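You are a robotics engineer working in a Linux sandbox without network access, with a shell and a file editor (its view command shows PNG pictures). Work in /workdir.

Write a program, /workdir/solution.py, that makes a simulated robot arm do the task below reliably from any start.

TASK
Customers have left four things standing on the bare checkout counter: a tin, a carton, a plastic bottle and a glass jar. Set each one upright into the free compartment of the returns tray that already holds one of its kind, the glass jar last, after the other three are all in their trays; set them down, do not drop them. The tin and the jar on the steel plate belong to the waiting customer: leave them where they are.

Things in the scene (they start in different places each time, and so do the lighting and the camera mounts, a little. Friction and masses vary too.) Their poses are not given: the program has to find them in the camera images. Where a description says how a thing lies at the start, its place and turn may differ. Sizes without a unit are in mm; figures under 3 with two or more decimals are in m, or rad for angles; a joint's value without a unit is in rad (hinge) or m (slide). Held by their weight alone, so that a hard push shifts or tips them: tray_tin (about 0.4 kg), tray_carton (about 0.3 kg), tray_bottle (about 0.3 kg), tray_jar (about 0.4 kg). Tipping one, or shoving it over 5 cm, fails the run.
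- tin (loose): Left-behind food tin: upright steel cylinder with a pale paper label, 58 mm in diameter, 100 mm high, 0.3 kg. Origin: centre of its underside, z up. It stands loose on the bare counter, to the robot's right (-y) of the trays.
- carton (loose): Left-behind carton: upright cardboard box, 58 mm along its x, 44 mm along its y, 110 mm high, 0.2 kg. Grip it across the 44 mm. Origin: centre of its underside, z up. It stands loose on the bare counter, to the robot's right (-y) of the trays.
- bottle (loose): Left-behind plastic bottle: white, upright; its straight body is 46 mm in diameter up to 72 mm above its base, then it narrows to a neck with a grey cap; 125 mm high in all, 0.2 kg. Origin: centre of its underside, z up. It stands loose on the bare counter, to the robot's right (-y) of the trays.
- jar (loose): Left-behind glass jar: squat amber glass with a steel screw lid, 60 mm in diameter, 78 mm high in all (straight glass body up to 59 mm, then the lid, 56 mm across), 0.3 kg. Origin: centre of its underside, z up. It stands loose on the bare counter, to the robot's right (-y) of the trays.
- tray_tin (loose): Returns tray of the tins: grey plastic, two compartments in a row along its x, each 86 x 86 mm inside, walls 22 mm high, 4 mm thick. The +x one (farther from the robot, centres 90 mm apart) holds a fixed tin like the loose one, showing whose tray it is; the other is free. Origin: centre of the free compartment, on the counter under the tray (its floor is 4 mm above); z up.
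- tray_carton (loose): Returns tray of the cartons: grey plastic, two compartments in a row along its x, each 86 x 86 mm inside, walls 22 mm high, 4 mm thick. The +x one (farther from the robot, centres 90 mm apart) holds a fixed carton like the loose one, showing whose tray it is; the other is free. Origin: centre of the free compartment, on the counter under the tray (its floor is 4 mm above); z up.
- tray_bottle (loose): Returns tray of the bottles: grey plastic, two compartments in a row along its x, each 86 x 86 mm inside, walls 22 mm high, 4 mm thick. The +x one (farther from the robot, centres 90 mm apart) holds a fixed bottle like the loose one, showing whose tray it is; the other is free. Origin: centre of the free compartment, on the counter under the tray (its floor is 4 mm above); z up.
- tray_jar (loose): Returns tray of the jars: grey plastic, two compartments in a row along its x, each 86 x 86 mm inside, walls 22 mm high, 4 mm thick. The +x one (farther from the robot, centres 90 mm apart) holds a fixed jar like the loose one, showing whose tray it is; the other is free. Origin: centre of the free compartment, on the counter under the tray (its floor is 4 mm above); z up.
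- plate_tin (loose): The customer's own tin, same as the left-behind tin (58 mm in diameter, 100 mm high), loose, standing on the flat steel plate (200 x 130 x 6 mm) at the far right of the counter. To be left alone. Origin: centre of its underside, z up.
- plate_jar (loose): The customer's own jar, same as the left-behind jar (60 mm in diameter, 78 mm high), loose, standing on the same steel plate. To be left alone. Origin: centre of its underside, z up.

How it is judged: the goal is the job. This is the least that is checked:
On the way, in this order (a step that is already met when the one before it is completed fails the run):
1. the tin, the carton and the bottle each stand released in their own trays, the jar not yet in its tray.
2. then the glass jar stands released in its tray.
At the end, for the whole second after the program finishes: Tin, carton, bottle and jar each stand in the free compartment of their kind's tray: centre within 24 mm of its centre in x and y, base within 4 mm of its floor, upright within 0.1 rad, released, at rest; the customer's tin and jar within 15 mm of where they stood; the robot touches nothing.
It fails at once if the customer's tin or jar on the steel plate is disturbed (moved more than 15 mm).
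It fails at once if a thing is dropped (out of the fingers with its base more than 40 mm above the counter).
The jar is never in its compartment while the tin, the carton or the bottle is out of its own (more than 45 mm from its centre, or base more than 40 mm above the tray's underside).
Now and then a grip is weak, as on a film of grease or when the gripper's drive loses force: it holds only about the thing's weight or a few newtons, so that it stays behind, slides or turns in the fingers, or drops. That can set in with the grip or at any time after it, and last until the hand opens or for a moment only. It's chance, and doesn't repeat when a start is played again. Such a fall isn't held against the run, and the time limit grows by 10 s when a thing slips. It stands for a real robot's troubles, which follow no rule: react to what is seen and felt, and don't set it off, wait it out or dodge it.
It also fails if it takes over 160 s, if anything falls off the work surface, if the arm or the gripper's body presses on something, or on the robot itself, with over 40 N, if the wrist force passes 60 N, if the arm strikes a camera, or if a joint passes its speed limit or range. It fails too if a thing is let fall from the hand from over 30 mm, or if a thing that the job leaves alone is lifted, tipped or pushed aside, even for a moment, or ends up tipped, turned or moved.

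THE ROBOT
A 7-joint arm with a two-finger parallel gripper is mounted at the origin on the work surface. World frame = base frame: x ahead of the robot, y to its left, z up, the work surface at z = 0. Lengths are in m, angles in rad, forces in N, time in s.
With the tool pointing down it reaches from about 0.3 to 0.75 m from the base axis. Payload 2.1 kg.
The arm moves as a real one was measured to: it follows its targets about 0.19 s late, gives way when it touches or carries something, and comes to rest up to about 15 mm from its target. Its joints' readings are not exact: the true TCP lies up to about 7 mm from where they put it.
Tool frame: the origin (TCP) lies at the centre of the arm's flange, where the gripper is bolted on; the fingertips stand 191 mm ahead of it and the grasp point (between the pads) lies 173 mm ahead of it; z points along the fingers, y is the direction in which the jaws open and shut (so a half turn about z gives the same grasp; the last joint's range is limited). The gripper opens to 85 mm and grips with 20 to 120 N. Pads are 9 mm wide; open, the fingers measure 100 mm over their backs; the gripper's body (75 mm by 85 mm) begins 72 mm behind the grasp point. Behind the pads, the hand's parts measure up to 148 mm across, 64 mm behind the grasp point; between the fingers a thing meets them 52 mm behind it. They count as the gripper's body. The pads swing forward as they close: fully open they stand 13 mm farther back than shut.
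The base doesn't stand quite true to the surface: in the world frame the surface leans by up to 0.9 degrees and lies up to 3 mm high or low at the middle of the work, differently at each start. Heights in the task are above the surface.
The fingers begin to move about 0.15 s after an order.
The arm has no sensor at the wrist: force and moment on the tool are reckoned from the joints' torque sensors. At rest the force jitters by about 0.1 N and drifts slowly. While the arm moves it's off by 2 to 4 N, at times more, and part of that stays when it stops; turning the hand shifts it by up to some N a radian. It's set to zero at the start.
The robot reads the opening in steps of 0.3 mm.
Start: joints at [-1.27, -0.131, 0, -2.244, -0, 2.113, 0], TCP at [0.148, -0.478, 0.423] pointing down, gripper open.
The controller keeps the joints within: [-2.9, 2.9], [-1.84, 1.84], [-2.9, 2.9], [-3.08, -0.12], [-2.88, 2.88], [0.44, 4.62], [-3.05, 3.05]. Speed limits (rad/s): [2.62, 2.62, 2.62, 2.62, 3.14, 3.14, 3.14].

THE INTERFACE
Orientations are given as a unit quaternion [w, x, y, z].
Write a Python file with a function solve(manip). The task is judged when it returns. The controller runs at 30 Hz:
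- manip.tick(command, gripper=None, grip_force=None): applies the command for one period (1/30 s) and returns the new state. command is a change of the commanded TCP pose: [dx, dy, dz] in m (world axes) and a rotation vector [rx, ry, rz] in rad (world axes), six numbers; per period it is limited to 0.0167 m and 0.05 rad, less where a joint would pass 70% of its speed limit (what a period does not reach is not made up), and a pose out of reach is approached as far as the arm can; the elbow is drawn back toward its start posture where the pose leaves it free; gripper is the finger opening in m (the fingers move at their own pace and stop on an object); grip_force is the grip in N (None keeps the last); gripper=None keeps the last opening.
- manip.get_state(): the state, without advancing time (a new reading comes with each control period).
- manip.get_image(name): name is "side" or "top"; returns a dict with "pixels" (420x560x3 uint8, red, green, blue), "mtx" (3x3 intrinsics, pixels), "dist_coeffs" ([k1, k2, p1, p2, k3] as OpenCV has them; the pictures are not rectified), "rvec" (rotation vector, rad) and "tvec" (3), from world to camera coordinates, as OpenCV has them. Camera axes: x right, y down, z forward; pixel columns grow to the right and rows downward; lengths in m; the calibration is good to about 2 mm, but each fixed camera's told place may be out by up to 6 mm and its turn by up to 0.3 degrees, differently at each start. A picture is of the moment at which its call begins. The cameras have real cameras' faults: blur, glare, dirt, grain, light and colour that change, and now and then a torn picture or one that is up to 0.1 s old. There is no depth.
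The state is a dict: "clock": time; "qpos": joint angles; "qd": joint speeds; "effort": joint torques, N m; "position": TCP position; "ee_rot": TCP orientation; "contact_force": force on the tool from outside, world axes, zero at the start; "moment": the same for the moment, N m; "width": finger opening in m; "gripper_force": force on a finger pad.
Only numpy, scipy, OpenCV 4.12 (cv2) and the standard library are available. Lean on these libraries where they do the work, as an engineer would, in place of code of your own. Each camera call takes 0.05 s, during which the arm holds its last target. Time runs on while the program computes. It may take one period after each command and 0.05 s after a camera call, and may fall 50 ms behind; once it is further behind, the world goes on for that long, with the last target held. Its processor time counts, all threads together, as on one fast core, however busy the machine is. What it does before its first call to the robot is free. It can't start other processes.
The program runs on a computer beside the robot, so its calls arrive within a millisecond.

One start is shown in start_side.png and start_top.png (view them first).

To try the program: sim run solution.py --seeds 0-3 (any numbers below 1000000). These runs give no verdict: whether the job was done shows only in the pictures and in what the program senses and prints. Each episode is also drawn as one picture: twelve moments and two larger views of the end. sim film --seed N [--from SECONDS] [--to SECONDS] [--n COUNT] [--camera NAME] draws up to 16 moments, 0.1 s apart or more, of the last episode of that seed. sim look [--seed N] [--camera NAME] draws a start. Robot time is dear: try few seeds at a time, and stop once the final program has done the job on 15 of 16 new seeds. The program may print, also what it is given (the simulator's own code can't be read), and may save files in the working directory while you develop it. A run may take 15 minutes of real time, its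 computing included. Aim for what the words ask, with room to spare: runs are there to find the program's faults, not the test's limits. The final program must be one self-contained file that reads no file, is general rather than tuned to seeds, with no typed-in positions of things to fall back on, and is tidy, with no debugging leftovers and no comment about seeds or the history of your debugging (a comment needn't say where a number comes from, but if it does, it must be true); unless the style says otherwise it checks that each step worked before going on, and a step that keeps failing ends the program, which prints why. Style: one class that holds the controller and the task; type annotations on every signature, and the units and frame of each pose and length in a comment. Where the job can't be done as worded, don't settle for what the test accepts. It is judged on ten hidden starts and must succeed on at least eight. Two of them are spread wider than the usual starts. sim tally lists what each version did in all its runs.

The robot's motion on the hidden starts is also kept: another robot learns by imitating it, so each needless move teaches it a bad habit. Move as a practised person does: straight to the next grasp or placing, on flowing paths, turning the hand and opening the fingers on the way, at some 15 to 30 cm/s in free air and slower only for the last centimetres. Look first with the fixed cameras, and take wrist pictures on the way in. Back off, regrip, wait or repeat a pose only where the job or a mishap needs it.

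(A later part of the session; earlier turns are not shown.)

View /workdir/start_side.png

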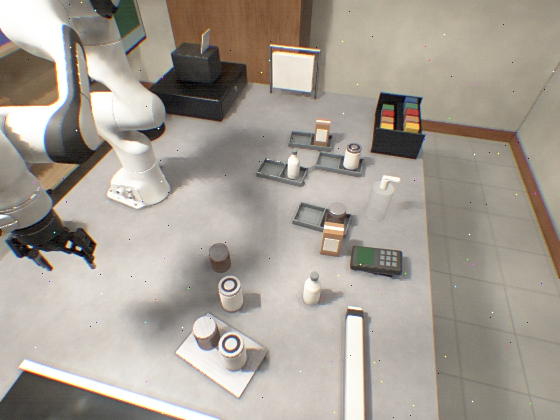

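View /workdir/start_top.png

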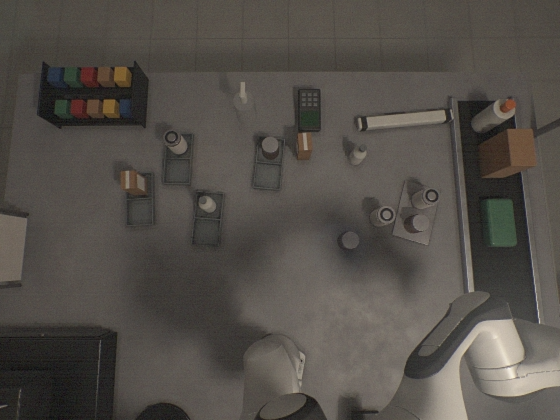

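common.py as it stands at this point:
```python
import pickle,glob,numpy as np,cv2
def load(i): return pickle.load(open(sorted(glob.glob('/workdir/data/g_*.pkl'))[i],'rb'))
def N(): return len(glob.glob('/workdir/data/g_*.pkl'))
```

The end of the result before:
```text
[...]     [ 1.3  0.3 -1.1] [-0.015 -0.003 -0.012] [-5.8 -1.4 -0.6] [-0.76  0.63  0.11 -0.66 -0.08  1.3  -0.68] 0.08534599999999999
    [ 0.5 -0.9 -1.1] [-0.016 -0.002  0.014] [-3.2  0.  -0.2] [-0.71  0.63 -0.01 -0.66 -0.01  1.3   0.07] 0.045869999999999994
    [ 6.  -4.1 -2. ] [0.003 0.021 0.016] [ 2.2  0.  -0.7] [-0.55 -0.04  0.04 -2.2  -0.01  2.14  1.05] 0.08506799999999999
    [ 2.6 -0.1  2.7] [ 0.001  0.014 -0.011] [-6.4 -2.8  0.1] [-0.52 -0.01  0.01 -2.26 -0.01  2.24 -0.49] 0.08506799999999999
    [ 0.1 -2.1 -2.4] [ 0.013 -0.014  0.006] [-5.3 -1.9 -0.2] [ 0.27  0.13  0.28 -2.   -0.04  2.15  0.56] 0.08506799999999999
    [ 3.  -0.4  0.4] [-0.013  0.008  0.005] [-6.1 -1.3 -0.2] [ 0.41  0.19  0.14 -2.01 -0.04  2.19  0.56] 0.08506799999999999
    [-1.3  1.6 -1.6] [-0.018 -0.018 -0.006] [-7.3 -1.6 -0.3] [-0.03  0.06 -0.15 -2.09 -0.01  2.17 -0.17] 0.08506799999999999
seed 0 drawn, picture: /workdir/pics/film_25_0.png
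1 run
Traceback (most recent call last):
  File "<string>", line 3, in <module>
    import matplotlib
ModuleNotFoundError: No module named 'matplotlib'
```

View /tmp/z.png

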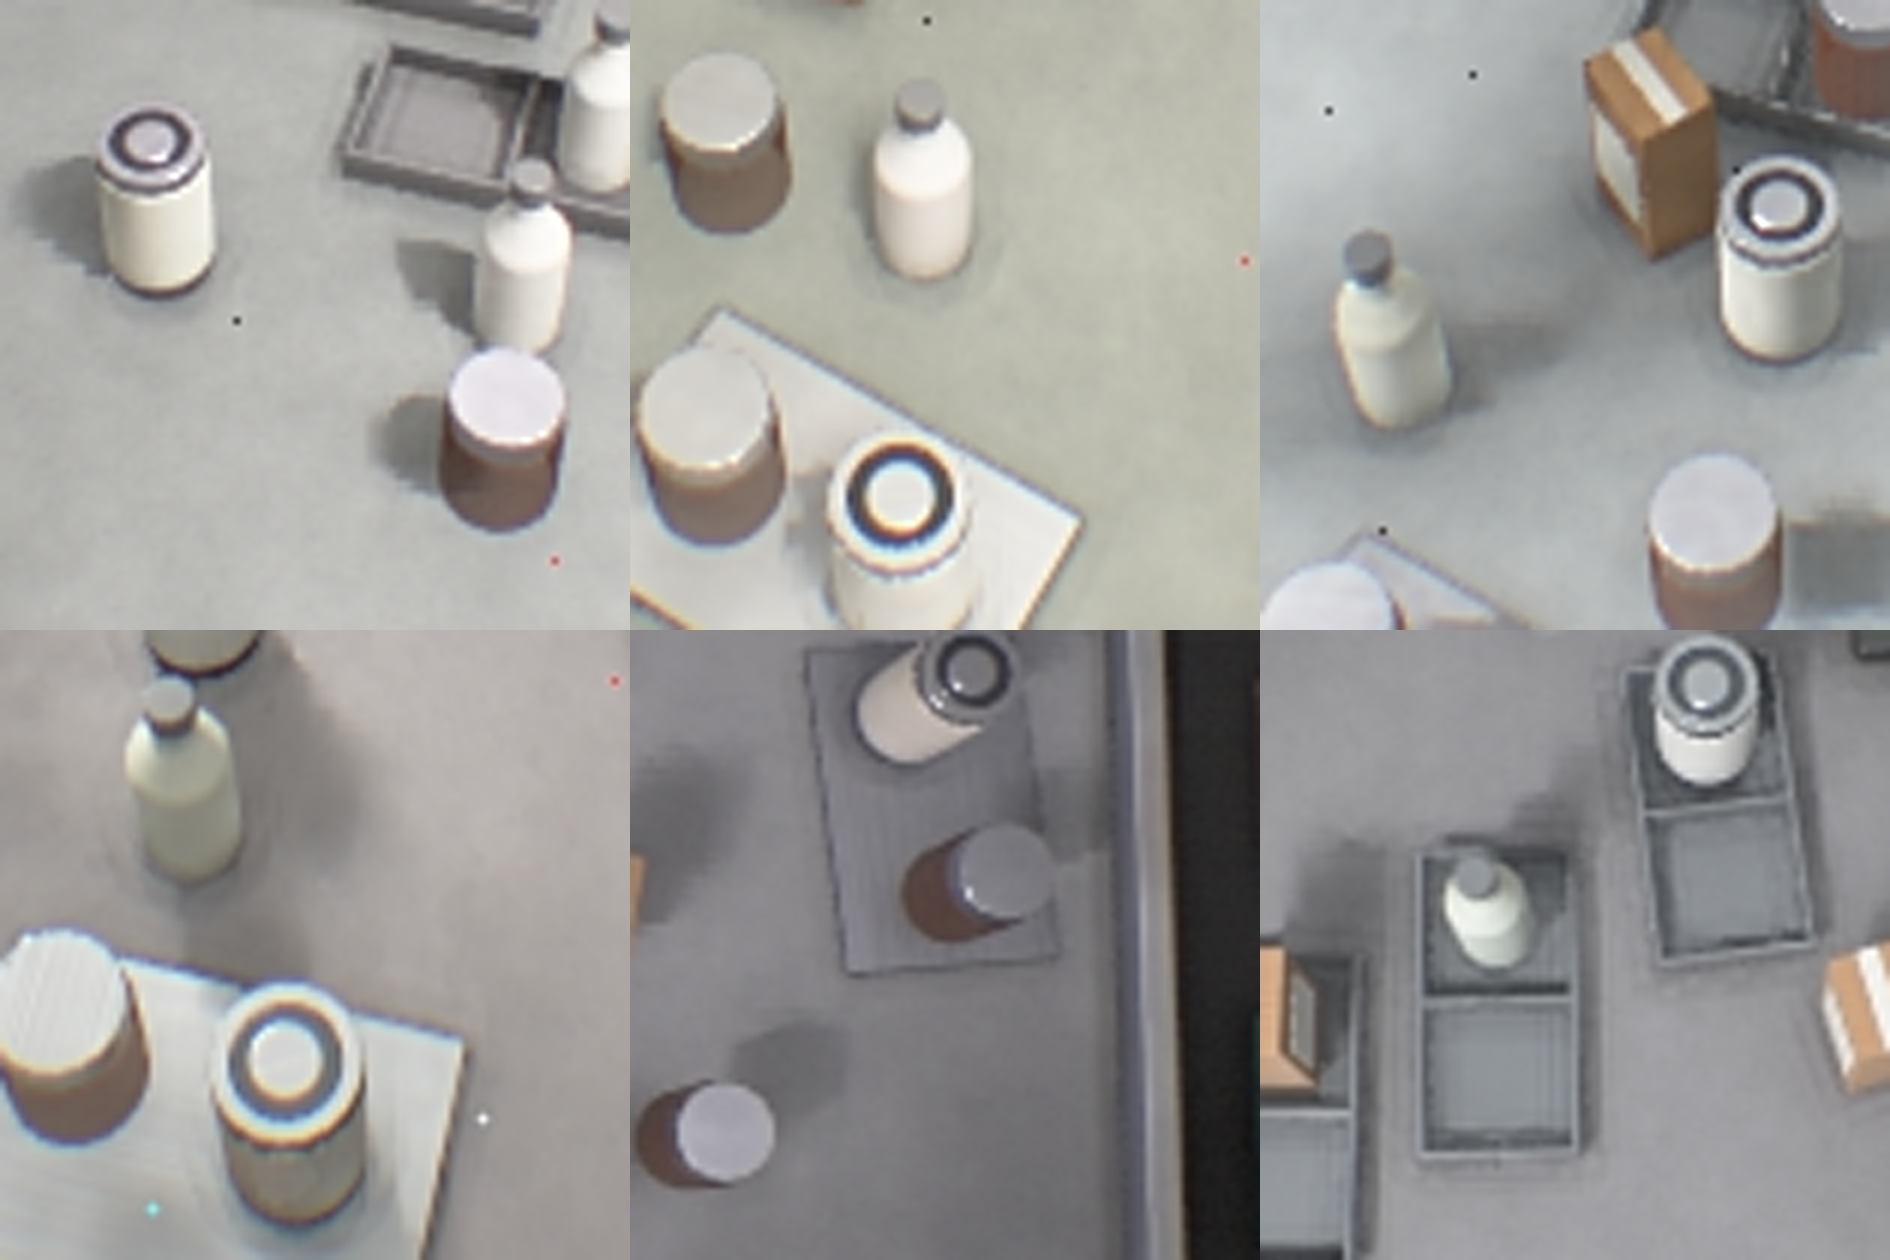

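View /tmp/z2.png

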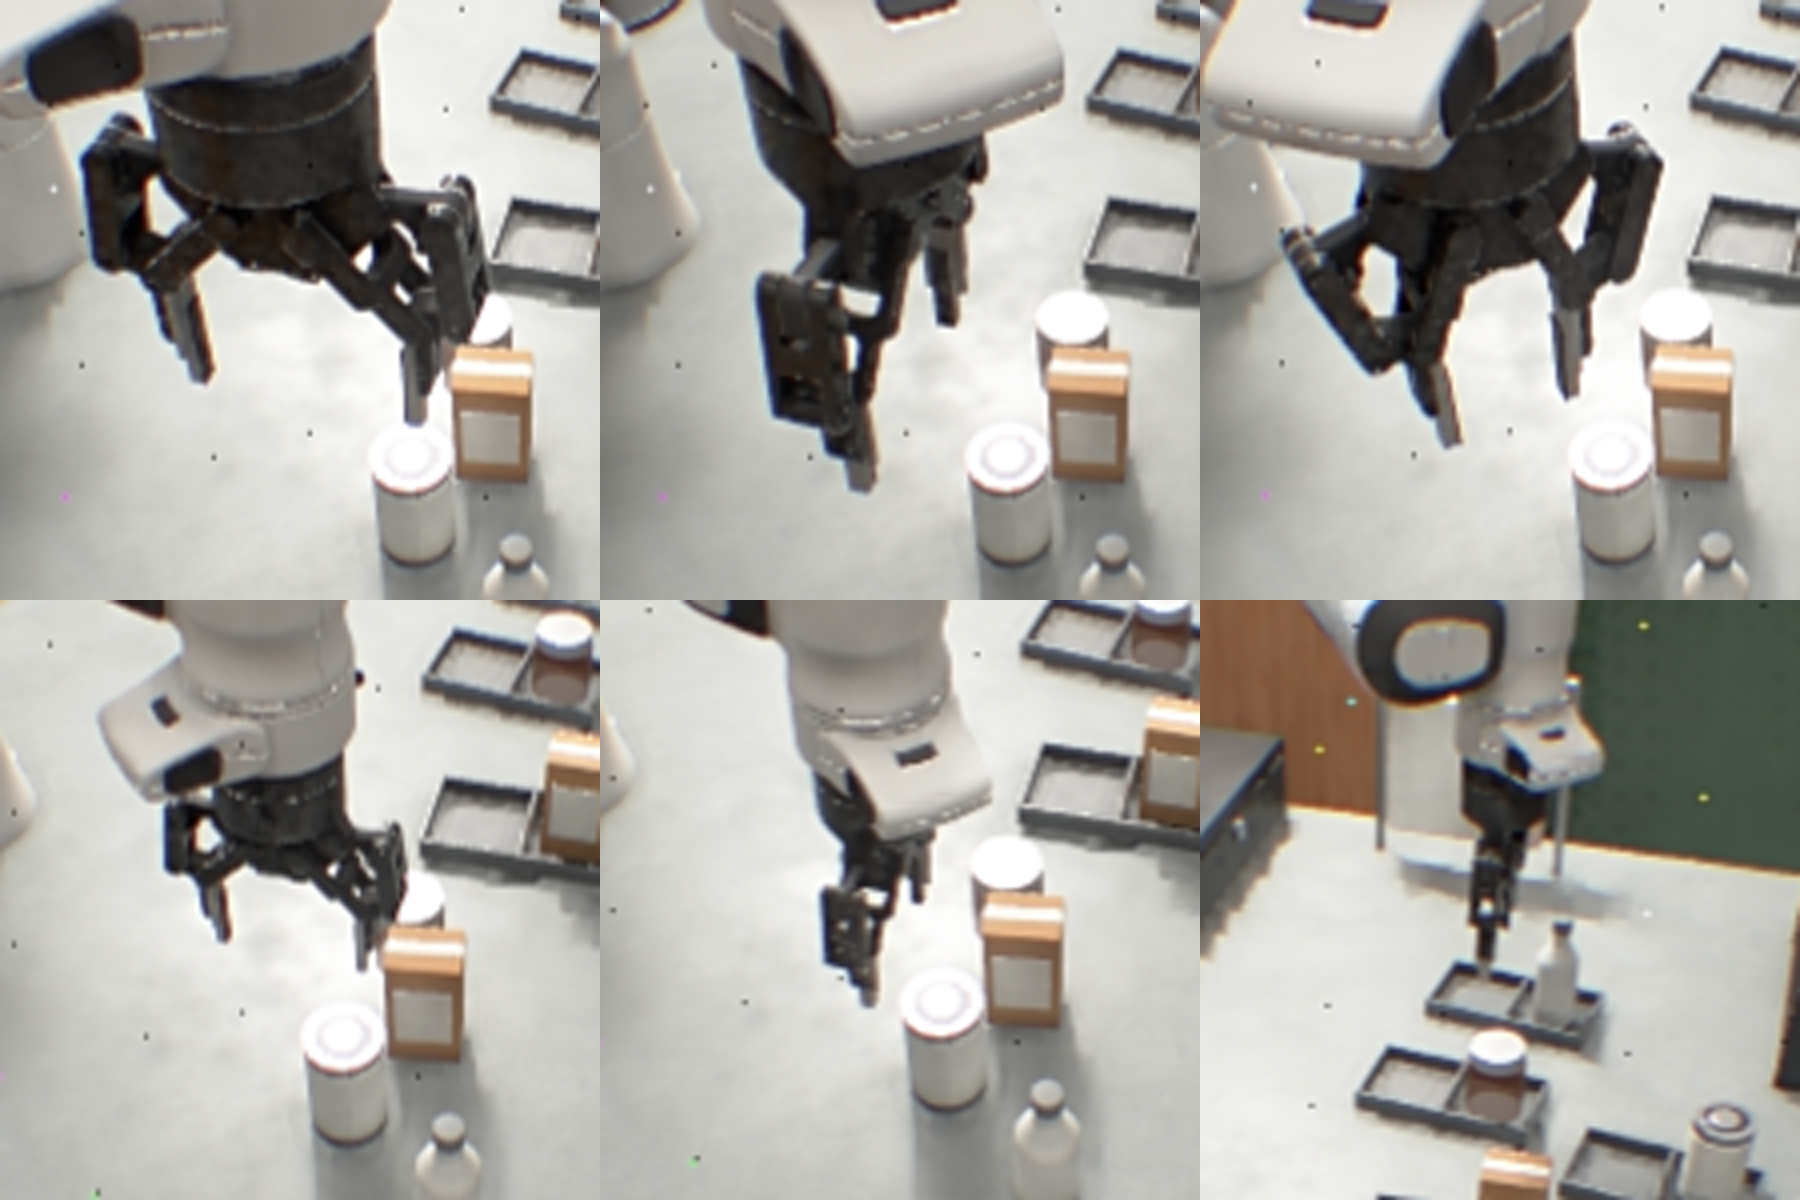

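```bash
cd /workdir; cat > vis0.py <<'E'
import numpy as np, cv2, time
from common import *
from scipy.spatial.transform import Rotation
from scipy.ndimage import maximum_filter
F=np.float32
class View:
    def __init__(s,fr):
        f=fr[0]; s.K=f['mtx']; s.R=cv2.Rodrigues(f['rvec'])[0]; s.t=f['tvec']; s.c=-s.R.T@s.t
        im=np.mean([x['pixels'] for x in fr],0,dtype=F)
        med=cv2.medianBlur(im,3)
        k=np.ones((3,3),np.uint8);k[1,1]=0
        hot=(im>cv2.dilate(im,k)+25)|(im<cv2.erode(im,k)-25)
        im=np.where(hot,med,im)
        im=cv2.undistort(im,s.K,f['dist_coeffs']); s.im=im
        lg=np.log(cv2.GaussianBlur(im,(0,0),.6)+20)
        r,g,b=cv2.split(lg)
        ch=np.dstack([(r+2*g+b)/4,(r-b)*.8,(r-g)*.8])
        gx=cv2.Scharr(ch,-1,1,0)/32; gy=cv2.Scharr(ch,-1,0,1)/32
        xx,yy,xy=(gx*gx).sum(2),(gy*gy).sum(2),(gx*gy).sum(2)
        e=xx+yy; n=np.median(e[80:330,130:450]); s.n=n
        s.E=np.dstack([xx-yy,2*xy])/(e+4*n+.012**2)[...,None]
        s.P=(s.K@np.c_[s.R,s.t]).astype(F)
    def proj(s,p):
        q=p@s.P[:,:3].T+s.P[:,3]; return q[...,:2]/q[...,2:]
def ring(r,z,n,n1,n2):
    a=np.linspace(-np.pi,np.pi,n+1); p=np.c_[r*np.cos(a),r*np.sin(a),z+0*a]; m=(a[1:]+a[:-1])/2
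    nn=lambda k:np.c_[k[0]*np.cos(m),k[0]*np.sin(m),k[1]+0*m]
    return np.stack([p[:-1],p[1:],nn(n1),nn(n2)],1)
def line(a,b,n,n1,n2):
    p=np.linspace(a,b,n+1); return np.stack([p[:-1],p[1:],np.tile(n1,(n,1)),np.tile(n2,(n,1))],1)
UP,OUT,DN=(0,1),(1,0),(0,-1)
def flanks(r0,z0,r1,z1,n): return np.concatenate([line((0,s*r0,z0),(0,s*r1,z1),n,(1,0,0),(1,0,0)) for s in(-1,1)])
def box(a,b,h,z0=0):
    o=[]
    for s in(-1,1):
        for z,u in((z0,-1),(h,1)):
            o+=[line((-a,s*b,z),(a,s*b,z),4,(0,s,0),(0,0,u)),line((s*a,-b,z),(s*a,b,z),4,(s,0,0),(0,0,u))]
        for t in(-1,1): o.append(line((s*a,t*b,z0),(s*a,t*b,h),6,(s,0,0),(0,t,0)))
    return o
M={'tin':[ring(.029,.1,16,UP,OUT),ring(.021,.1,16,UP,UP),ring(.014,.1,12,UP,UP),ring(.029,0.003,16,DN,OUT),flanks(.029,0,.029,.1,6)],
'jar':[ring(.028,.078,20,UP,OUT),ring(.029,.063,16,OUT,OUT),ring(.03,0,16,DN,OUT),flanks(.03,0,.03,.059,5)],
'bottle':[ring(.0115,.125,12,UP,OUT),ring(.0115,.11,12,OUT,OUT),ring(.023,0,16,DN,OUT),flanks(.023,0,.023,.072,6),flanks(.023,.076,.012,.1,2),ring(.023,.072,16,(-.3,.0),(-.3,0))],
'carton':box(.029,.022,.11)+[line((-.029,s*.007,.11),(.029,s*.007,.11),4,(0,0,1),(0,0,1)) for s in(-1,1)]}
M={k:np.concatenate(v).astype(F) for k,v in M.items()}
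def place(kind,pos,yaw,v):
    m=M[kind]; d=(v.c-pos).astype(F)
    if kind!='carton': yaw=np.arctan2(d[:,1],d[:,0])
    c,s=np.cos(yaw),np.sin(yaw); R=np.zeros((len(pos),3,3),F); R[:,0,0]=R[:,1,1]=c; R[:,1,0]=s; R[:,0,1]=-s; R[:,2,2]=1
    dl=np.einsum('nij,ni->nj',R,d)
    vis=np.maximum(dl@m[:,2].T,dl@m[:,3].T)>0
    A=v.P[:,:3]@R; o=(pos@v.P[:,:3].T+v.P[:,3]).astype(F)
    q=(A.reshape(-1,3)@m[:,:2].reshape(-1,3).T).reshape(len(pos),3,-1)+o[:,:,None]
    u,w=q[:,0]/q[:,2],q[:,1]/q[:,2]
    return u,w,vis
def score(kind,pos,yaw,v):
    u,w,vis=place(kind,pos,yaw,v)
    du,dw=u[:,1::2]-u[:,::2],w[:,1::2]-w[:,::2]
    e=cv2.remap(v.E,u[:,::2]+du/2,w[:,::2]+dw/2,cv2.INTER_LINEAR)
    L=np.sqrt(du*du+dw*dw)+1e-6
    s=(e[...,0]*(dw*dw-du*du)-2*e[...,1]*du*dw)/L
    return (s*vis).sum(1)/(L*vis).sum(1)
def draw(img,kind,pos,yaw,v,S,col):
    u,w,vis=place(kind,np.array([pos]),np.array([yaw]),v)
    for i in np.where(vis[0])[0]:
        cv2.line(img,(int((u[0,2*i]+.5)*S),int((w[0,2*i]+.5)*S)),(int((u[0,2*i+1]+.5)*S),int((w[0,2*i+1]+.5)*S)),col,1)
if __name__=='__main__':
  xs,ys=np.arange(.28,.72,.005),np.arange(-.56,.52,.005)
  G=np.stack(np.meshgrid(xs,ys,[0.002],indexing='ij'),-1).reshape(-1,3)
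  res={}
  for i in range(N()):
    d=load(i); t=time.time(); V=[View(d[c][:3]) for c in('top','side')]
    print(i,np.sqrt([v.n for v in V]).round(4))
    for k in M:
        yaws=np.arange(0,np.pi,np.pi/12) if k=='carton' else [0]
        best=None
        SS=np.array([sum(maximum_filter(score(k,G,np.full(len(G),y),v).reshape(len(xs),-1),3 if j else 1) for j,v in enumerate(V))/2 for y in yaws])
        S=SS.max(0); pk=np.where((S==maximum_filter(S,13)).ravel())[0]; pk=pk[np.argsort(-S.ravel()[pk])][:5]
        res[i,k]=[(G[j],yaws[SS.argmax(0).ravel()[j]]) for j in pk]
        print('  ',k,' '.join('(%.2f %.2f %.2f)'%(G[j,0],G[j,1],S.ravel()[j]) for j in pk))
  pickle.dump(res,open('res0.pkl','wb'))
E
time python3 vis0.py
```

```bash
cd /workdir; python3 -c "
import pickle,numpy as np
np.set_printoptions(suppress=True,linewidth=200)
log,_=pickle.load(open('probe.pkl','rb'))
for s,p,q in log[-330::4]: print(round(s['clock'],2),np.round(p,3),np.round((s['position']-p)*1000,1),np.round(s['contact_force'],1),np.round(s['moment'],2))
"
```

```text
0 [0.006 0.01 ]
   tin (0.48 -0.27 0.74) (0.59 -0.49 0.68) (0.71 0.02 0.66) (0.53 0.28 0.37) (0.53 -0.07 0.36)
   jar (0.49 -0.48 0.78) (0.48 -0.27 0.73) (0.72 0.02 0.70) (0.59 -0.50 0.69) (0.65 -0.16 0.67)
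   bottle (0.50 -0.37 0.53) (0.60 0.14 0.52) (0.48 -0.26 0.43) (0.71 0.02 0.40) (0.60 -0.51 0.38)
   carton (0.53 -0.07 0.75) (0.53 0.27 0.70) (0.56 0.11 0.35) (0.72 0.02 0.33) (0.49 -0.28 0.33)
1 [0.0054 0.008 ]
   tin (0.63 -0.46 0.72) (0.47 -0.22 0.69) (0.53 -0.41 0.47) (0.51 0.33 0.40) (0.50 -0.14 0.39)
   jar (0.53 -0.41 0.78) (0.63 -0.47 0.62) (0.47 -0.21 0.60) (0.47 -0.05 0.59) (0.51 0.35 0.54)
   bottle (0.57 -0.29 0.57) (0.47 -0.22 0.36) (0.63 -0.46 0.34) (0.53 -0.42 0.30) (0.59 -0.34 0.27)
   carton (0.51 -0.13 0.80) (0.57 0.12 0.71) (0.47 -0.22 0.33) (0.58 -0.31 0.29) (0.50 -0.28 0.29)
2 [0.0094 0.0072]
   tin (0.49 -0.18 0.75) (0.63 -0.47 0.73) (0.62 0.14 0.64) (0.53 -0.48 0.39) (0.67 0.01 0.37)
   jar (0.68 0.01 0.75) (0.53 -0.48 0.75) (0.49 -0.17 0.66) (0.48 -0.09 0.63) (0.63 -0.46 0.61)
   bottle (0.49 -0.18 0.39) (0.59 -0.10 0.36) (0.62 -0.45 0.35) (0.62 0.13 0.29) (0.67 0.01 0.29)
   carton (0.60 -0.36 0.71) (0.66 0.27 0.63) (0.50 -0.18 0.31) (0.58 -0.07 0.30) (0.62 0.14 0.29)
3 [0.0058 0.0097]
   tin (0.60 -0.47 0.72) (0.35 -0.26 0.67) (0.66 0.08 0.67) (0.50 -0.44 0.47) (0.59 -0.08 0.43)
   jar (0.50 -0.44 0.77) (0.59 -0.07 0.76) (0.55 -0.33 0.71) (0.35 -0.26 0.58) (0.61 -0.47 0.53)
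   bottle (0.35 -0.26 0.48) (0.45 -0.31 0.46) (0.60 -0.07 0.39) (0.61 -0.47 0.34) (0.68 -0.18 0.34)
   carton (0.66 -0.18 0.75) (0.50 0.26 0.69) (0.58 0.00 0.35) (0.43 0.19 0.28) (0.62 -0.51 0.27)
4 [0.0068 0.0199]
   tin (0.56 -0.06 0.71) (0.60 -0.47 0.68) (0.58 -0.22 0.68) (0.48 -0.18 0.41) (0.51 -0.50 0.39)
   jar (0.51 -0.51 0.74) (0.49 -0.18 0.72) (0.57 0.19 0.71) (0.57 -0.06 0.56) (0.59 -0.22 0.55)
   bottle (0.54 -0.34 0.52) (0.49 -0.18 0.36) (0.56 -0.06 0.36) (0.58 -0.22 0.33) (0.58 0.20 0.31)
   carton (0.45 -0.33 0.74) (0.61 0.32 0.67) (0.56 -0.06 0.27) (0.51 0.33 0.26) (0.52 -0.12 0.26)
5 [0.0056 0.0052]
   tin (0.52 -0.51 0.70) (0.45 -0.37 0.65) (0.61 0.48 0.49) (0.64 0.29 0.42) (0.58 0.16 0.38)
   jar (0.41 -0.50 0.74) (0.64 -0.20 0.70) (0.52 -0.52 0.67) (0.45 -0.38 0.66) (0.65 0.30 0.63)
   bottle (0.60 -0.01 0.55) (0.50 -0.21 0.50) (0.45 -0.37 0.37) (0.53 -0.53 0.35) (0.59 0.17 0.30)
   carton (0.62 -0.35 0.75) (0.59 0.16 0.66) (0.52 -0.26 0.38) (0.59 0.01 0.33) (0.64 -0.19 0.31)
6 [0.0106 0.0107]
   tin (0.46 -0.19 0.76) (0.64 -0.49 0.70) (0.59 0.29 0.67) (0.63 0.04 0.44) (0.55 -0.47 0.42)
   jar (0.64 0.04 0.81) (0.55 -0.18 0.76) (0.55 -0.47 0.70) (0.45 -0.19 0.56) (0.65 -0.50 0.46)
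   bottle (0.49 -0.37 0.43) (0.64 0.04 0.38) (0.47 -0.20 0.35) (0.55 -0.18 0.35) (0.64 -0.48 0.32)
   carton (0.54 0.16 0.72) (0.62 -0.28 0.67) (0.60 0.30 0.33) (0.63 0.11 0.28) (0.45 -0.19 0.28)
7 [0.0055 0.0067]
   tin (0.57 -0.43 0.73) (0.64 -0.20 0.69) (0.60 0.41 0.51) (0.48 -0.39 0.48) (0.51 0.16 0.41)
   jar (0.49 -0.40 0.78) (0.56 -0.25 0.68) (0.61 0.42 0.66) (0.57 -0.43 0.52) (0.64 -0.20 0.49)
   bottle (0.40 -0.14 0.44) (0.55 -0.04 0.42) (0.57 -0.43 0.34) (0.63 -0.19 0.32) (0.49 -0.41 0.31)
   carton (0.35 -0.33 0.75) (0.52 0.16 0.63) (0.54 -0.01 0.35) (0.56 -0.05 0.31) (0.54 0.03 0.28)
8 [0.0069 0.0096]
   tin (0.55 -0.23 0.77) (0.51 0.21 0.69) (0.53 -0.49 0.68) (0.55 -0.07 0.45) (0.64 0.08 0.41)
   jar (0.56 -0.07 0.84) (0.56 -0.38 0.79) (0.43 -0.48 0.77) (0.55 -0.24 0.64) (0.51 0.22 0.56)
   bottle (0.48 0.40 0.58) (0.38 -0.33 0.50) (0.51 0.21 0.41) (0.56 -0.07 0.38) (0.55 -0.23 0.32)
   carton (0.65 0.08 0.78) (0.47 -0.19 0.74) (0.51 0.20 0.34) (0.55 -0.23 0.33) (0.54 -0.18 0.31)
9 [0.0102 0.0072]
   tin (0.47 -0.33 0.76) (0.59 -0.44 0.72) (0.52 0.01 0.60) (0.50 -0.46 0.46) (0.62 0.16 0.39)
   jar (0.50 -0.46 0.74) (0.41 -0.14 0.73) (0.46 -0.31 0.56) (0.53 0.36 0.54) (0.59 -0.44 0.51)
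   bottle (0.44 -0.25 0.43) (0.42 -0.15 0.41) (0.59 -0.44 0.35) (0.47 -0.32 0.33) (0.52 0.01 0.32)
   carton (0.56 -0.13 0.73) (0.62 0.16 0.59) (0.48 -0.37 0.34) (0.47 -0.33 0.34) (0.51 0.02 0.31)
10 [0.0063 0.0076]
   tin (0.37 -0.24 0.77) (0.68 -0.50 0.69) (0.49 0.20 0.58) (0.42 -0.36 0.54) (0.51 0.51 0.48)
   jar (0.42 -0.36 0.80) (0.57 -0.53 0.71) (0.36 -0.23 0.62) (0.68 -0.51 0.54) (0.51 0.52 0.45)
   bottle (0.61 -0.09 0.51) (0.62 0.07 0.46) (0.49 0.20 0.38) (0.37 -0.23 0.36) (0.68 -0.49 0.35)
   carton (0.54 -0.28 0.71) (0.72 0.31 0.60) (0.48 0.21 0.32) (0.38 -0.24 0.30) (0.40 0.50 0.29)
11 [0.0055 0.0076]
   tin (0.58 -0.44 0.80) (0.63 -0.15 0.75) (0.72 0.29 0.65) (0.63 0.17 0.51) (0.50 0.03 0.45)
   jar (0.64 0.17 0.82) (0.50 -0.10 0.72) (0.49 -0.40 0.64) (0.58 -0.44 0.59) (0.62 -0.15 0.52)
   bottle (0.66 -0.01 0.57) (0.58 -0.43 0.37) (0.50 -0.10 0.37) (0.64 0.17 0.36) (0.50 0.03 0.34)
   carton (0.53 -0.21 0.79) (0.51 0.03 0.76) (0.63 0.17 0.32) (0.72 0.29 0.32) (0.49 -0.10 0.30)
12 [0.0089 0.0079]
   tin (0.57 -0.25 0.80) (0.63 -0.47 0.73) (0.59 0.08 0.73) (0.64 -0.31 0.51) (0.52 -0.45 0.46)
   jar (0.64 -0.31 0.82) (0.52 -0.45 0.73) (0.56 -0.24 0.62) (0.63 -0.48 0.54) (0.41 -0.30 0.48)
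   bottle (0.44 -0.13 0.56) (0.63 -0.47 0.34) (0.56 -0.25 0.34) (0.64 -0.31 0.33) (0.65 0.41 0.29)
   carton (0.41 -0.31 0.75) (0.56 0.27 0.58) (0.56 -0.26 0.33) (0.63 -0.32 0.28) (0.58 0.06 0.28)
13 [0.005  0.0096]
   tin (0.52 -0.49 0.71) (0.71 0.30 0.66) (0.41 -0.13 0.63) (0.67 0.03 0.40) (0.59 -0.11 0.37)
   jar (0.54 -0.28 0.73) (0.43 -0.44 0.66) (0.53 -0.49 0.55) (0.71 0.31 0.55) (0.40 -0.13 0.52)
   bottle (0.61 0.18 0.67) (0.38 -0.24 0.42) (0.40 -0.13 0.37) (0.58 -0.11 0.35) (0.67 0.03 0.32)
   carton (0.60 -0.11 0.75) (0.67 0.03 0.74) (0.62 0.01 0.30) (0.62 0.15 0.28) (0.59 -0.03 0.28)
14 [0.006  0.0061]
   tin (0.54 -0.48 0.79) (0.48 -0.31 0.75) (0.63 0.11 0.74) (0.49 0.26 0.41) (0.44 -0.45 0.39)
   jar (0.34 -0.26 0.74) (0.45 -0.45 0.71) (0.68 0.42 0.68) (0.63 0.11 0.66) (0.49 -0.32 0.61)
   bottle (0.53 -0.06 0.50) (0.66 -0.16 0.39) (0.62 0.11 0.39) (0.34 -0.26 0.38) (0.49 -0.33 0.35)
   carton (0.50 -0.21 0.75) (0.49 0.28 0.72) (0.63 0.09 0.32) (0.52 0.07 0.30) (0.54 -0.49 0.30)
15 [0.009  0.0091]
   tin (0.35 -0.35 0.76) (0.61 -0.47 0.75) (0.52 0.37 0.59) (0.51 -0.47 0.43) (0.50 0.49 0.43)
   jar (0.49 -0.04 0.81) (0.52 -0.48 0.74) (0.66 0.25 0.68) (0.35 -0.35 0.55) (0.52 0.38 0.52)
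   bottle (0.64 0.12 0.57) (0.54 -0.24 0.52) (0.50 0.49 0.37) (0.49 -0.04 0.36) (0.52 0.37 0.36)
   carton (0.65 -0.03 0.81) (0.50 0.50 0.71) (0.61 -0.47 0.32) (0.52 0.37 0.30) (0.49 -0.04 0.29)
16 [0.0054 0.0061]
   tin (0.53 -0.07 0.81) (0.58 -0.44 0.77) (0.65 0.19 0.76) (0.44 -0.27 0.44) (0.59 0.49 0.43)
   jar (0.44 -0.27 0.80) (0.53 -0.07 0.72) (0.49 -0.42 0.70) (0.60 0.50 0.70) (0.65 0.20 0.65)
   bottle (0.52 0.33 0.66) (0.55 -0.28 0.46) (0.52 -0.07 0.45) (0.45 -0.28 0.41) (0.65 0.19 0.37)
   carton (0.56 0.04 0.78) (0.44 -0.13 0.75) (0.64 0.18 0.32) (0.50 0.34 0.30) (0.53 -0.07 0.28)
17 [0.0057 0.0148]
   tin (0.67 -0.49 0.65) (0.44 -0.32 0.62) (0.51 0.38 0.55) (0.37 -0.29 0.37) (0.57 -0.50 0.33)
   jar (0.58 -0.52 0.67) (0.35 -0.26 0.66) (0.55 0.18 0.66) (0.44 -0.32 0.61) (0.67 -0.49 0.60)
   bottle (0.60 0.04 0.57) (0.63 -0.11 0.52) (0.68 -0.51 0.36) (0.35 -0.26 0.35) (0.44 -0.31 0.34)
   carton (0.53 -0.38 0.65) (0.72 0.32 0.41) (0.50 0.08 0.33) (0.59 0.02 0.32) (0.59 0.08 0.30)
18 [0.0062 0.008 ]
   tin (0.52 -0.14 0.73) (0.62 -0.48 0.70) (0.63 0.01 0.69) (0.67 0.13 0.43) (0.42 -0.02 0.41)
   jar (0.43 -0.02 0.75) (0.52 -0.43 0.69) (0.68 0.14 0.62) (0.62 -0.48 0.57) (0.51 -0.13 0.57)
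   bottle (0.60 -0.10 0.58) (0.69 0.31 0.42) (0.52 -0.14 0.38) (0.63 0.00 0.38) (0.43 -0.02 0.37)
   carton (0.41 -0.26 0.60) (0.52 -0.14 0.28) (0.69 0.29 0.28) (0.55 0.52 0.27) (0.63 0.01 0.26)
19 [0.0055 0.0076]
   tin (0.51 -0.53 0.81) (0.57 0.09 0.75) (0.47 -0.38 0.74) (0.59 -0.05 0.41) (0.66 0.41 0.41)
   jar (0.60 -0.05 0.76) (0.71 0.28 0.76) (0.48 -0.38 0.74) (0.51 -0.53 0.68) (0.58 0.10 0.66)
   bottle (0.46 -0.07 0.46) (0.57 0.09 0.42) (0.52 -0.55 0.36) (0.60 -0.05 0.36) (0.47 -0.37 0.34)
   carton (0.46 -0.15 0.73) (0.67 0.41 0.72) (0.60 -0.05 0.34) (0.57 0.09 0.32) (0.52 -0.53 0.32)
20 [0.0083 0.0103]
   tin (0.66 -0.22 0.78) (0.62 -0.42 0.75) (0.56 0.44 0.71) (0.67 -0.05 0.47) (0.61 0.08 0.43)
   jar (0.67 -0.05 0.85) (0.47 -0.17 0.82) (0.53 -0.46 0.73) (0.57 0.44 0.67) (0.66 -0.22 0.59)
   bottle (0.53 0.20 0.70) (0.59 -0.17 0.62) (0.47 -0.18 0.40) (0.56 0.44 0.34) (0.68 -0.05 0.34)
   carton (0.62 0.08 0.73) (0.35 -0.27 0.71) (0.65 -0.22 0.33) (0.56 0.44 0.30) (0.56 0.00 0.30)
21 [0.0055 0.0148]
   tin (0.51 -0.31 0.66) (0.58 -0.47 0.65) (0.55 0.36 0.54) (0.54 0.06 0.43) (0.49 -0.46 0.42)
   jar (0.49 -0.46 0.68) (0.55 0.06 0.66) (0.64 -0.32 0.62) (0.51 -0.30 0.52) (0.59 -0.49 0.45)
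   bottle (0.51 -0.17 0.47) (0.51 0.22 0.39) (0.55 0.06 0.34) (0.55 0.36 0.33) (0.61 -0.09 0.33)
   carton (0.63 -0.09 0.65) (0.58 0.50 0.59) (0.54 0.04 0.32) (0.49 0.26 0.28) (0.49 -0.45 0.28)
22 [0.0064 0.008 ]
   tin (0.53 0.06 0.79) (0.57 -0.22 0.78) (0.61 -0.52 0.75) (0.47 -0.21 0.50) (0.51 -0.46 0.49)
   jar (0.51 -0.47 0.80) (0.47 -0.21 0.80) (0.53 0.07 0.63) (0.62 0.34 0.62) (0.56 -0.21 0.60)
   bottle (0.49 -0.36 0.51) (0.61 0.20 0.45) (0.53 0.06 0.43) (0.61 -0.52 0.36) (0.47 -0.22 0.34)
   carton (0.63 -0.31 0.80) (0.64 -0.06 0.70) (0.52 0.12 0.35) (0.45 0.02 0.32) (0.53 0.06 0.30)
23 [0.0051 0.0073]
   tin (0.58 -0.47 0.79) (0.43 -0.14 0.79) (0.70 0.27 0.60) (0.63 -0.23 0.50) (0.54 0.44 0.44)
   jar (0.64 -0.23 0.80) (0.48 -0.46 0.70) (0.55 0.13 0.66) (0.42 -0.13 0.58) (0.58 -0.48 0.52)
   bottle (0.61 -0.12 0.49) (0.43 -0.14 0.43) (0.64 -0.00 0.39) (0.56 0.13 0.35) (0.36 -0.36 0.34)
   carton (0.36 -0.33 0.81) (0.55 0.47 0.68) (0.63 0.01 0.33) (0.70 0.26 0.31) (0.56 0.07 0.31)

real	0m51.970s
user	3m16.469s
sys	0m4.640s
```

```text
13.43 [ 0.45  -0.25   0.395] [ 6.8 -2.   1.9] [-0.7  0.6 -0.4] [0.08 0.09 0.01]
13.57 [ 0.45  -0.25   0.392] [ 6.4 -1.6  3.8] [-0.2 -0.5 -0.4] [-0.1  -0.   -0.04]
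13.7 [ 0.45  -0.25   0.387] [ 5.5 -1.4  5.8] [-0.3 -0.2 -0.6] [-0.05  0.04 -0.02]
13.83 [ 0.45  -0.25   0.382] [ 4.4 -1.   7.6] [-1.8 -0.1 -0.2] [-0.    0.27  0.01]
13.97 [ 0.45  -0.25   0.378] [ 3.2 -0.5  9.1] [-3.1  1.   0.7] [0.2  0.48 0.09]
14.1 [ 0.45  -0.25   0.373] [ 2.5 -0.1  9.8] [-3.1  0.1  0.5] [0.03 0.5  0.07]
14.23 [ 0.45  -0.25   0.368] [2.2 0.  9.3] [-5.4 -0.   0.3] [0.03 0.91 0.17]
14.37 [ 0.45  -0.25   0.365] [ 2.2 -0.1  8. ] [-4.5 -0.5 -0.2] [-0.06  0.78  0.16]
14.5 [ 0.45  -0.25   0.362] [ 2.3 -0.1  6.5] [-5.4 -0.4  0.7] [-0.04  0.95  0.23]
14.63 [ 0.45  -0.25   0.361] [ 2.4 -0.2  5. ] [-5.4 -1.8 -1.2] [-0.33  0.97  0.23]
14.77 [ 0.45 -0.25  0.36] [ 2.5 -0.2  3.7] [-5.5 -1.3 -0.2] [-0.22  0.99  0.24]
14.9 [ 0.45 -0.25  0.36] [ 2.5 -0.1  2.9] [-5.3 -2.6 -0.2] [-0.43  0.94  0.22]
15.03 [ 0.45 -0.25  0.36] [ 2.6 -0.1  2.7] [-5.9 -2.3 -0.2] [-0.39  1.06  0.26]
15.17 [ 0.45 -0.25  0.36] [ 2.6 -0.1  2.7] [-6.7 -2.6  0.1] [-0.44  1.18  0.29]
15.3 [ 0.45 -0.25  0.36] [ 2.6 -0.1  2.7] [-6.3 -2.8  0.3] [-0.46  1.12  0.28]
15.43 [ 0.45 -0.25  0.36] [ 2.6 -0.1  2.7] [-6.4 -2.8  0.1] [-0.47  1.14  0.28]
15.57 [ 0.45 -0.25  0.36] [ 2.6 -0.1  2.7] [-6.5 -2.9  0.1] [-0.48  1.15  0.27]
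15.7 [ 0.45 -0.25  0.36] [ 2.6 -0.1  2.7] [-6.4 -2.9  0.1] [-0.47  1.12  0.28]
15.83 [ 0.45 -0.25  0.36] [ 2.6 -0.1  2.7] [-6.4 -2.8  0.1] [-0.47  1.14  0.28]
16.27 [ 0.45 -0.25  0.36] [ 2.6 -0.2  2.7] [-6.4 -2.8  0.2] [-0.45  1.14  0.28]
16.4 [ 0.45  -0.248  0.36 ] [ 2.4 -2.5  2.5] [-6.5 -2.9  0.1] [-0.46  1.14  0.28]
16.53 [ 0.451 -0.239  0.361] [ 1.9 -9.9  1.8] [-5.8 -2.9 -0.2] [-0.49  1.02  0.24]
16.67 [ 0.452 -0.223  0.362] [  1.8 -22.1  -0.3] [-6.6 -2.3 -0.7] [-0.4   1.16  0.29]
16.8 [ 0.455 -0.199  0.364] [  2.8 -37.1  -4. ] [-5.8 -3.6 -1.6] [-0.61  1.04  0.26]
16.93 [ 0.458 -0.165  0.366] [  4.5 -50.5  -7.2] [-6.3 -4.5 -1.7] [-0.73  1.12  0.28]
17.07 [ 0.462 -0.123  0.369] [  6.3 -60.8  -8.7] [-6.  -3.1 -0. ] [-0.41  1.05  0.27]
17.2 [ 0.466 -0.075  0.373] [  7.3 -67.9  -9. ] [-6.3 -3.6 -1. ] [-0.56  1.14  0.29]
17.33 [ 0.471 -0.023  0.377] [  7.2 -72.1  -8.7] [-5.5 -3.4 -1.3] [-0.59  0.99  0.25]
17.47 [0.476 0.032 0.38 ] [  6.  -73.3  -8.4] [-5.9 -4.1 -1.3] [-0.72  1.11  0.26]
17.6 [0.481 0.086 0.384] [  2.5 -71.9  -8.8] [-6.3 -2.1 -1.9] [-0.44  1.18  0.28]
17.73 [0.485 0.138 0.388] [ -3.7 -68.6  -8.7] [-7.2 -2.5 -0.8] [-0.46  1.31  0.29]
17.87 [0.49  0.185 0.392] [ -9.6 -63.1  -5.5] [-6.2 -2.9 -1.2] [-0.59  1.17  0.23]
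18.0 [0.493 0.224 0.394] [-13.  -55.2  -2.1] [-6.5 -1.3 -0.2] [-0.28  1.15  0.27]
18.13 [0.496 0.256 0.397] [-13.7 -45.9  -0.1] [-5.6 -1.4 -1.2] [-0.34  1.01  0.23]
18.27 [0.498 0.278 0.398] [-12.2 -35.4   0.4] [-5.2 -2.  -1. ] [-0.44  0.98  0.22]
18.4 [0.499 0.292 0.399] [ -9.7 -24.    0. ] [-5.6 -2.4 -0.7] [-0.51  1.06  0.24]
18.53 [0.5   0.299 0.4  ] [ -7.2 -12.9  -0.6] [-5.6 -1.8  0.9] [-0.33  1.01  0.25]
18.67 [0.5 0.3 0.4] [-4.6 -4.9 -1.1] [-6.7 -1.3 -1.6] [-0.34  1.22  0.31]
18.8 [0.5 0.3 0.4] [-2.4 -2.1 -1.6] [-6.7 -1.9 -1.1] [-0.39  1.22  0.31]
18.93 [0.5 0.3 0.4] [-1.  -2.3 -1.8] [-5.2 -3.1 -0.9] [-0.58  0.98  0.23]
19.07 [0.5 0.3 0.4] [-0.4 -2.7 -1.8] [-5.2 -3.5 -1. ] [-0.64  0.97  0.21]
19.2 [0.5 0.3 0.4] [-0.3 -2.6 -1.9] [-5.5 -2.5 -0.9] [-0.46  1.02  0.23]
19.33 [0.5 0.3 0.4] [-0.2 -2.3 -2. ] [-5.9 -2.6 -1.2] [-0.48  1.08  0.26]
19.47 [0.5 0.3 0.4] [-0.1 -2.2 -2.2] [-5.7 -2.5 -1.2] [-0.47  1.04  0.24]
19.6 [0.5 0.3 0.4] [ 0.  -2.2 -2.3] [-5.1 -1.7 -0.9] [-0.33  0.95  0.23]
20.03 [0.5 0.3 0.4] [ 0.1 -1.9 -2.5] [-5.5 -1.7 -0.1] [-0.29  1.02  0.24]
20.17 [0.5   0.3   0.399] [ 0.2 -1.9 -1.1] [-5.5 -1.7 -0. ] [-0.27  1.01  0.24]
20.3 [0.5   0.3   0.393] [ 0.3 -2.1  3.8] [-5.7 -1.9 -0.2] [-0.33  1.05  0.24]
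20.43 [0.5   0.3   0.385] [ 0.5 -2.  10.8] [-4.7 -2.8 -0.5] [-0.5   0.88  0.18]
20.57 [0.5   0.3   0.375] [ 0.9 -1.7 15.8] [-5.3 -2.1 -0.1] [-0.35  0.97  0.22]
20.7 [0.5   0.3   0.367] [ 1.5 -1.4 16.1] [-5.5 -1.9 -0.4] [-0.31  1.02  0.24]
20.83 [0.5   0.3   0.361] [ 2.2 -1.1 11.5] [-5.8 -3.1  0.3] [-0.48  1.02  0.23]
20.97 [0.5  0.3  0.36] [ 2.6 -0.9  5. ] [-6.  -2.1 -0.7] [-0.31  1.08  0.26]
21.1 [0.5  0.3  0.36] [ 2.9 -0.7  1.3] [-6.  -2.3 -0.3] [-0.35  1.08  0.26]
21.23 [0.5  0.3  0.36] [ 3.  -0.6  0.9] [-6.1 -2.3  0.4] [-0.33  1.1   0.26]
21.37 [0.5  0.3  0.36] [ 2.9 -0.5  0.8] [-6.4 -1.8  0.8] [-0.24  1.14  0.27]
21.5 [0.5  0.3  0.36] [ 3.  -0.5  0.7] [-6.2 -1.4  0.2] [-0.19  1.1   0.26]
21.63 [0.5  0.3  0.36] [ 3.  -0.5  0.6] [-6.  -1.6 -0.6] [-0.27  1.08  0.25]
21.77 [0.5  0.3  0.36] [ 3.  -0.4  0.5] [-5.7 -1.1 -0.4] [-0.17  1.04  0.24]
21.9 [0.5  0.3  0.36] [ 3.  -0.4  0.4] [-5.7 -1.3 -0.1] [-0.2   1.04  0.24]
22.33 [0.5  0.3  0.36] [ 3.  -0.3  0.3] [-6.  -1.2 -0.3] [-0.18  1.09  0.25]
22.47 [0.5   0.298 0.36 ] [2.8 1.7 0. ] [-6.1 -1.1 -0.3] [-0.16  1.08  0.25]
22.6 [0.501 0.289 0.361] [ 2.2  9.5 -0.9] [-6.4 -1.4 -0.4] [-0.24  1.13  0.25]
22.73 [0.504 0.271 0.363] [ 2.1 23.4 -3. ] [-5.6 -1.6 -1.4] [-0.35  1.    0.2 ]
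22.87 [0.507 0.243 0.366] [ 2.6 40.1 -6.6] [-6.2  0.2 -0.7] [-0.03  1.14  0.26]
23.0 [0.512 0.206 0.369] [ 3.1 55.2 -9.6] [-6.6 -2.2  0.7] [-0.36  1.13  0.24]
23.13 [0.517 0.161 0.374] [  4.2  65.1 -10.9] [-4.9 -0.2 -1.8] [-0.11  0.9   0.19]
23.27 [0.523 0.112 0.379] [  5.2  69.2 -10.8] [-6.7 -1.6 -2. ] [-0.34  1.22  0.26]
23.4 [0.53  0.063 0.384] [  5.3  68.3 -10.1] [-5.  -1.6 -0.8] [-0.26  0.92  0.2 ]
23.53 [0.536 0.016 0.388] [ 4.5 63.2 -9.2] [-5.3 -1.7 -0.9] [-0.29  1.    0.21]
23.67 [ 0.541 -0.026  0.393] [ 3.1 54.5 -8.3] [-6.1 -2.2 -0. ] [-0.31  1.07  0.24]
23.8 [ 0.545 -0.059  0.396] [-0.2 43.  -8.8] [-6.2 -2.8 -1.5] [-0.45  1.19  0.25]
23.93 [ 0.548 -0.082  0.398] [-3.2 30.3 -7.4] [-5.1 -1.4 -1.1] [-0.14  0.99  0.22]
24.07 [ 0.549 -0.095  0.399] [-5.1 18.  -3.7] [-5.3 -3.4 -1.8] [-0.57  0.98  0.18]
24.2 [ 0.55 -0.1   0.4 ] [-4.8  7.6 -0.8] [-5.7 -3.4 -0.3] [-0.5   1.06  0.21]
24.33 [ 0.55 -0.1   0.4 ] [-3.5  1.4 -0.1] [-5.6 -3.7  0.1] [-0.55  1.05  0.2 ]
24.47 [ 0.55 -0.1   0.4 ] [-2.4  0.1 -0.9] [-6.5 -3.1  0.1] [-0.47  1.18  0.24]
24.6 [ 0.55 -0.1   0.4 ] [-1.7  1.2 -1.5] [-6.3 -1.4  0.1] [-0.19  1.16  0.26]
24.73 [ 0.55 -0.1   0.4 ] [-1.4  1.9 -1.7] [-7.4 -1.5  0.3] [-0.21  1.33  0.3 ]
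24.87 [ 0.55 -0.1   0.4 ] [-1.4  1.9 -1.6] [-7.3 -1.4  0.1] [-0.19  1.33  0.3 ]
25.0 [ 0.55 -0.1   0.4 ] [-1.4  1.6 -1.6] [-7.2 -1.6 -0.1] [-0.23  1.31  0.29]
25.13 [ 0.55 -0.1   0.4 ] [-1.4  1.6 -1.6] [-7.1 -1.6 -0.2] [-0.26  1.3   0.28]
25.27 [ 0.55 -0.1   0.4 ] [-1.3  1.6 -1.6] [-7.2 -1.8 -0.4] [-0.28  1.32  0.29]
```

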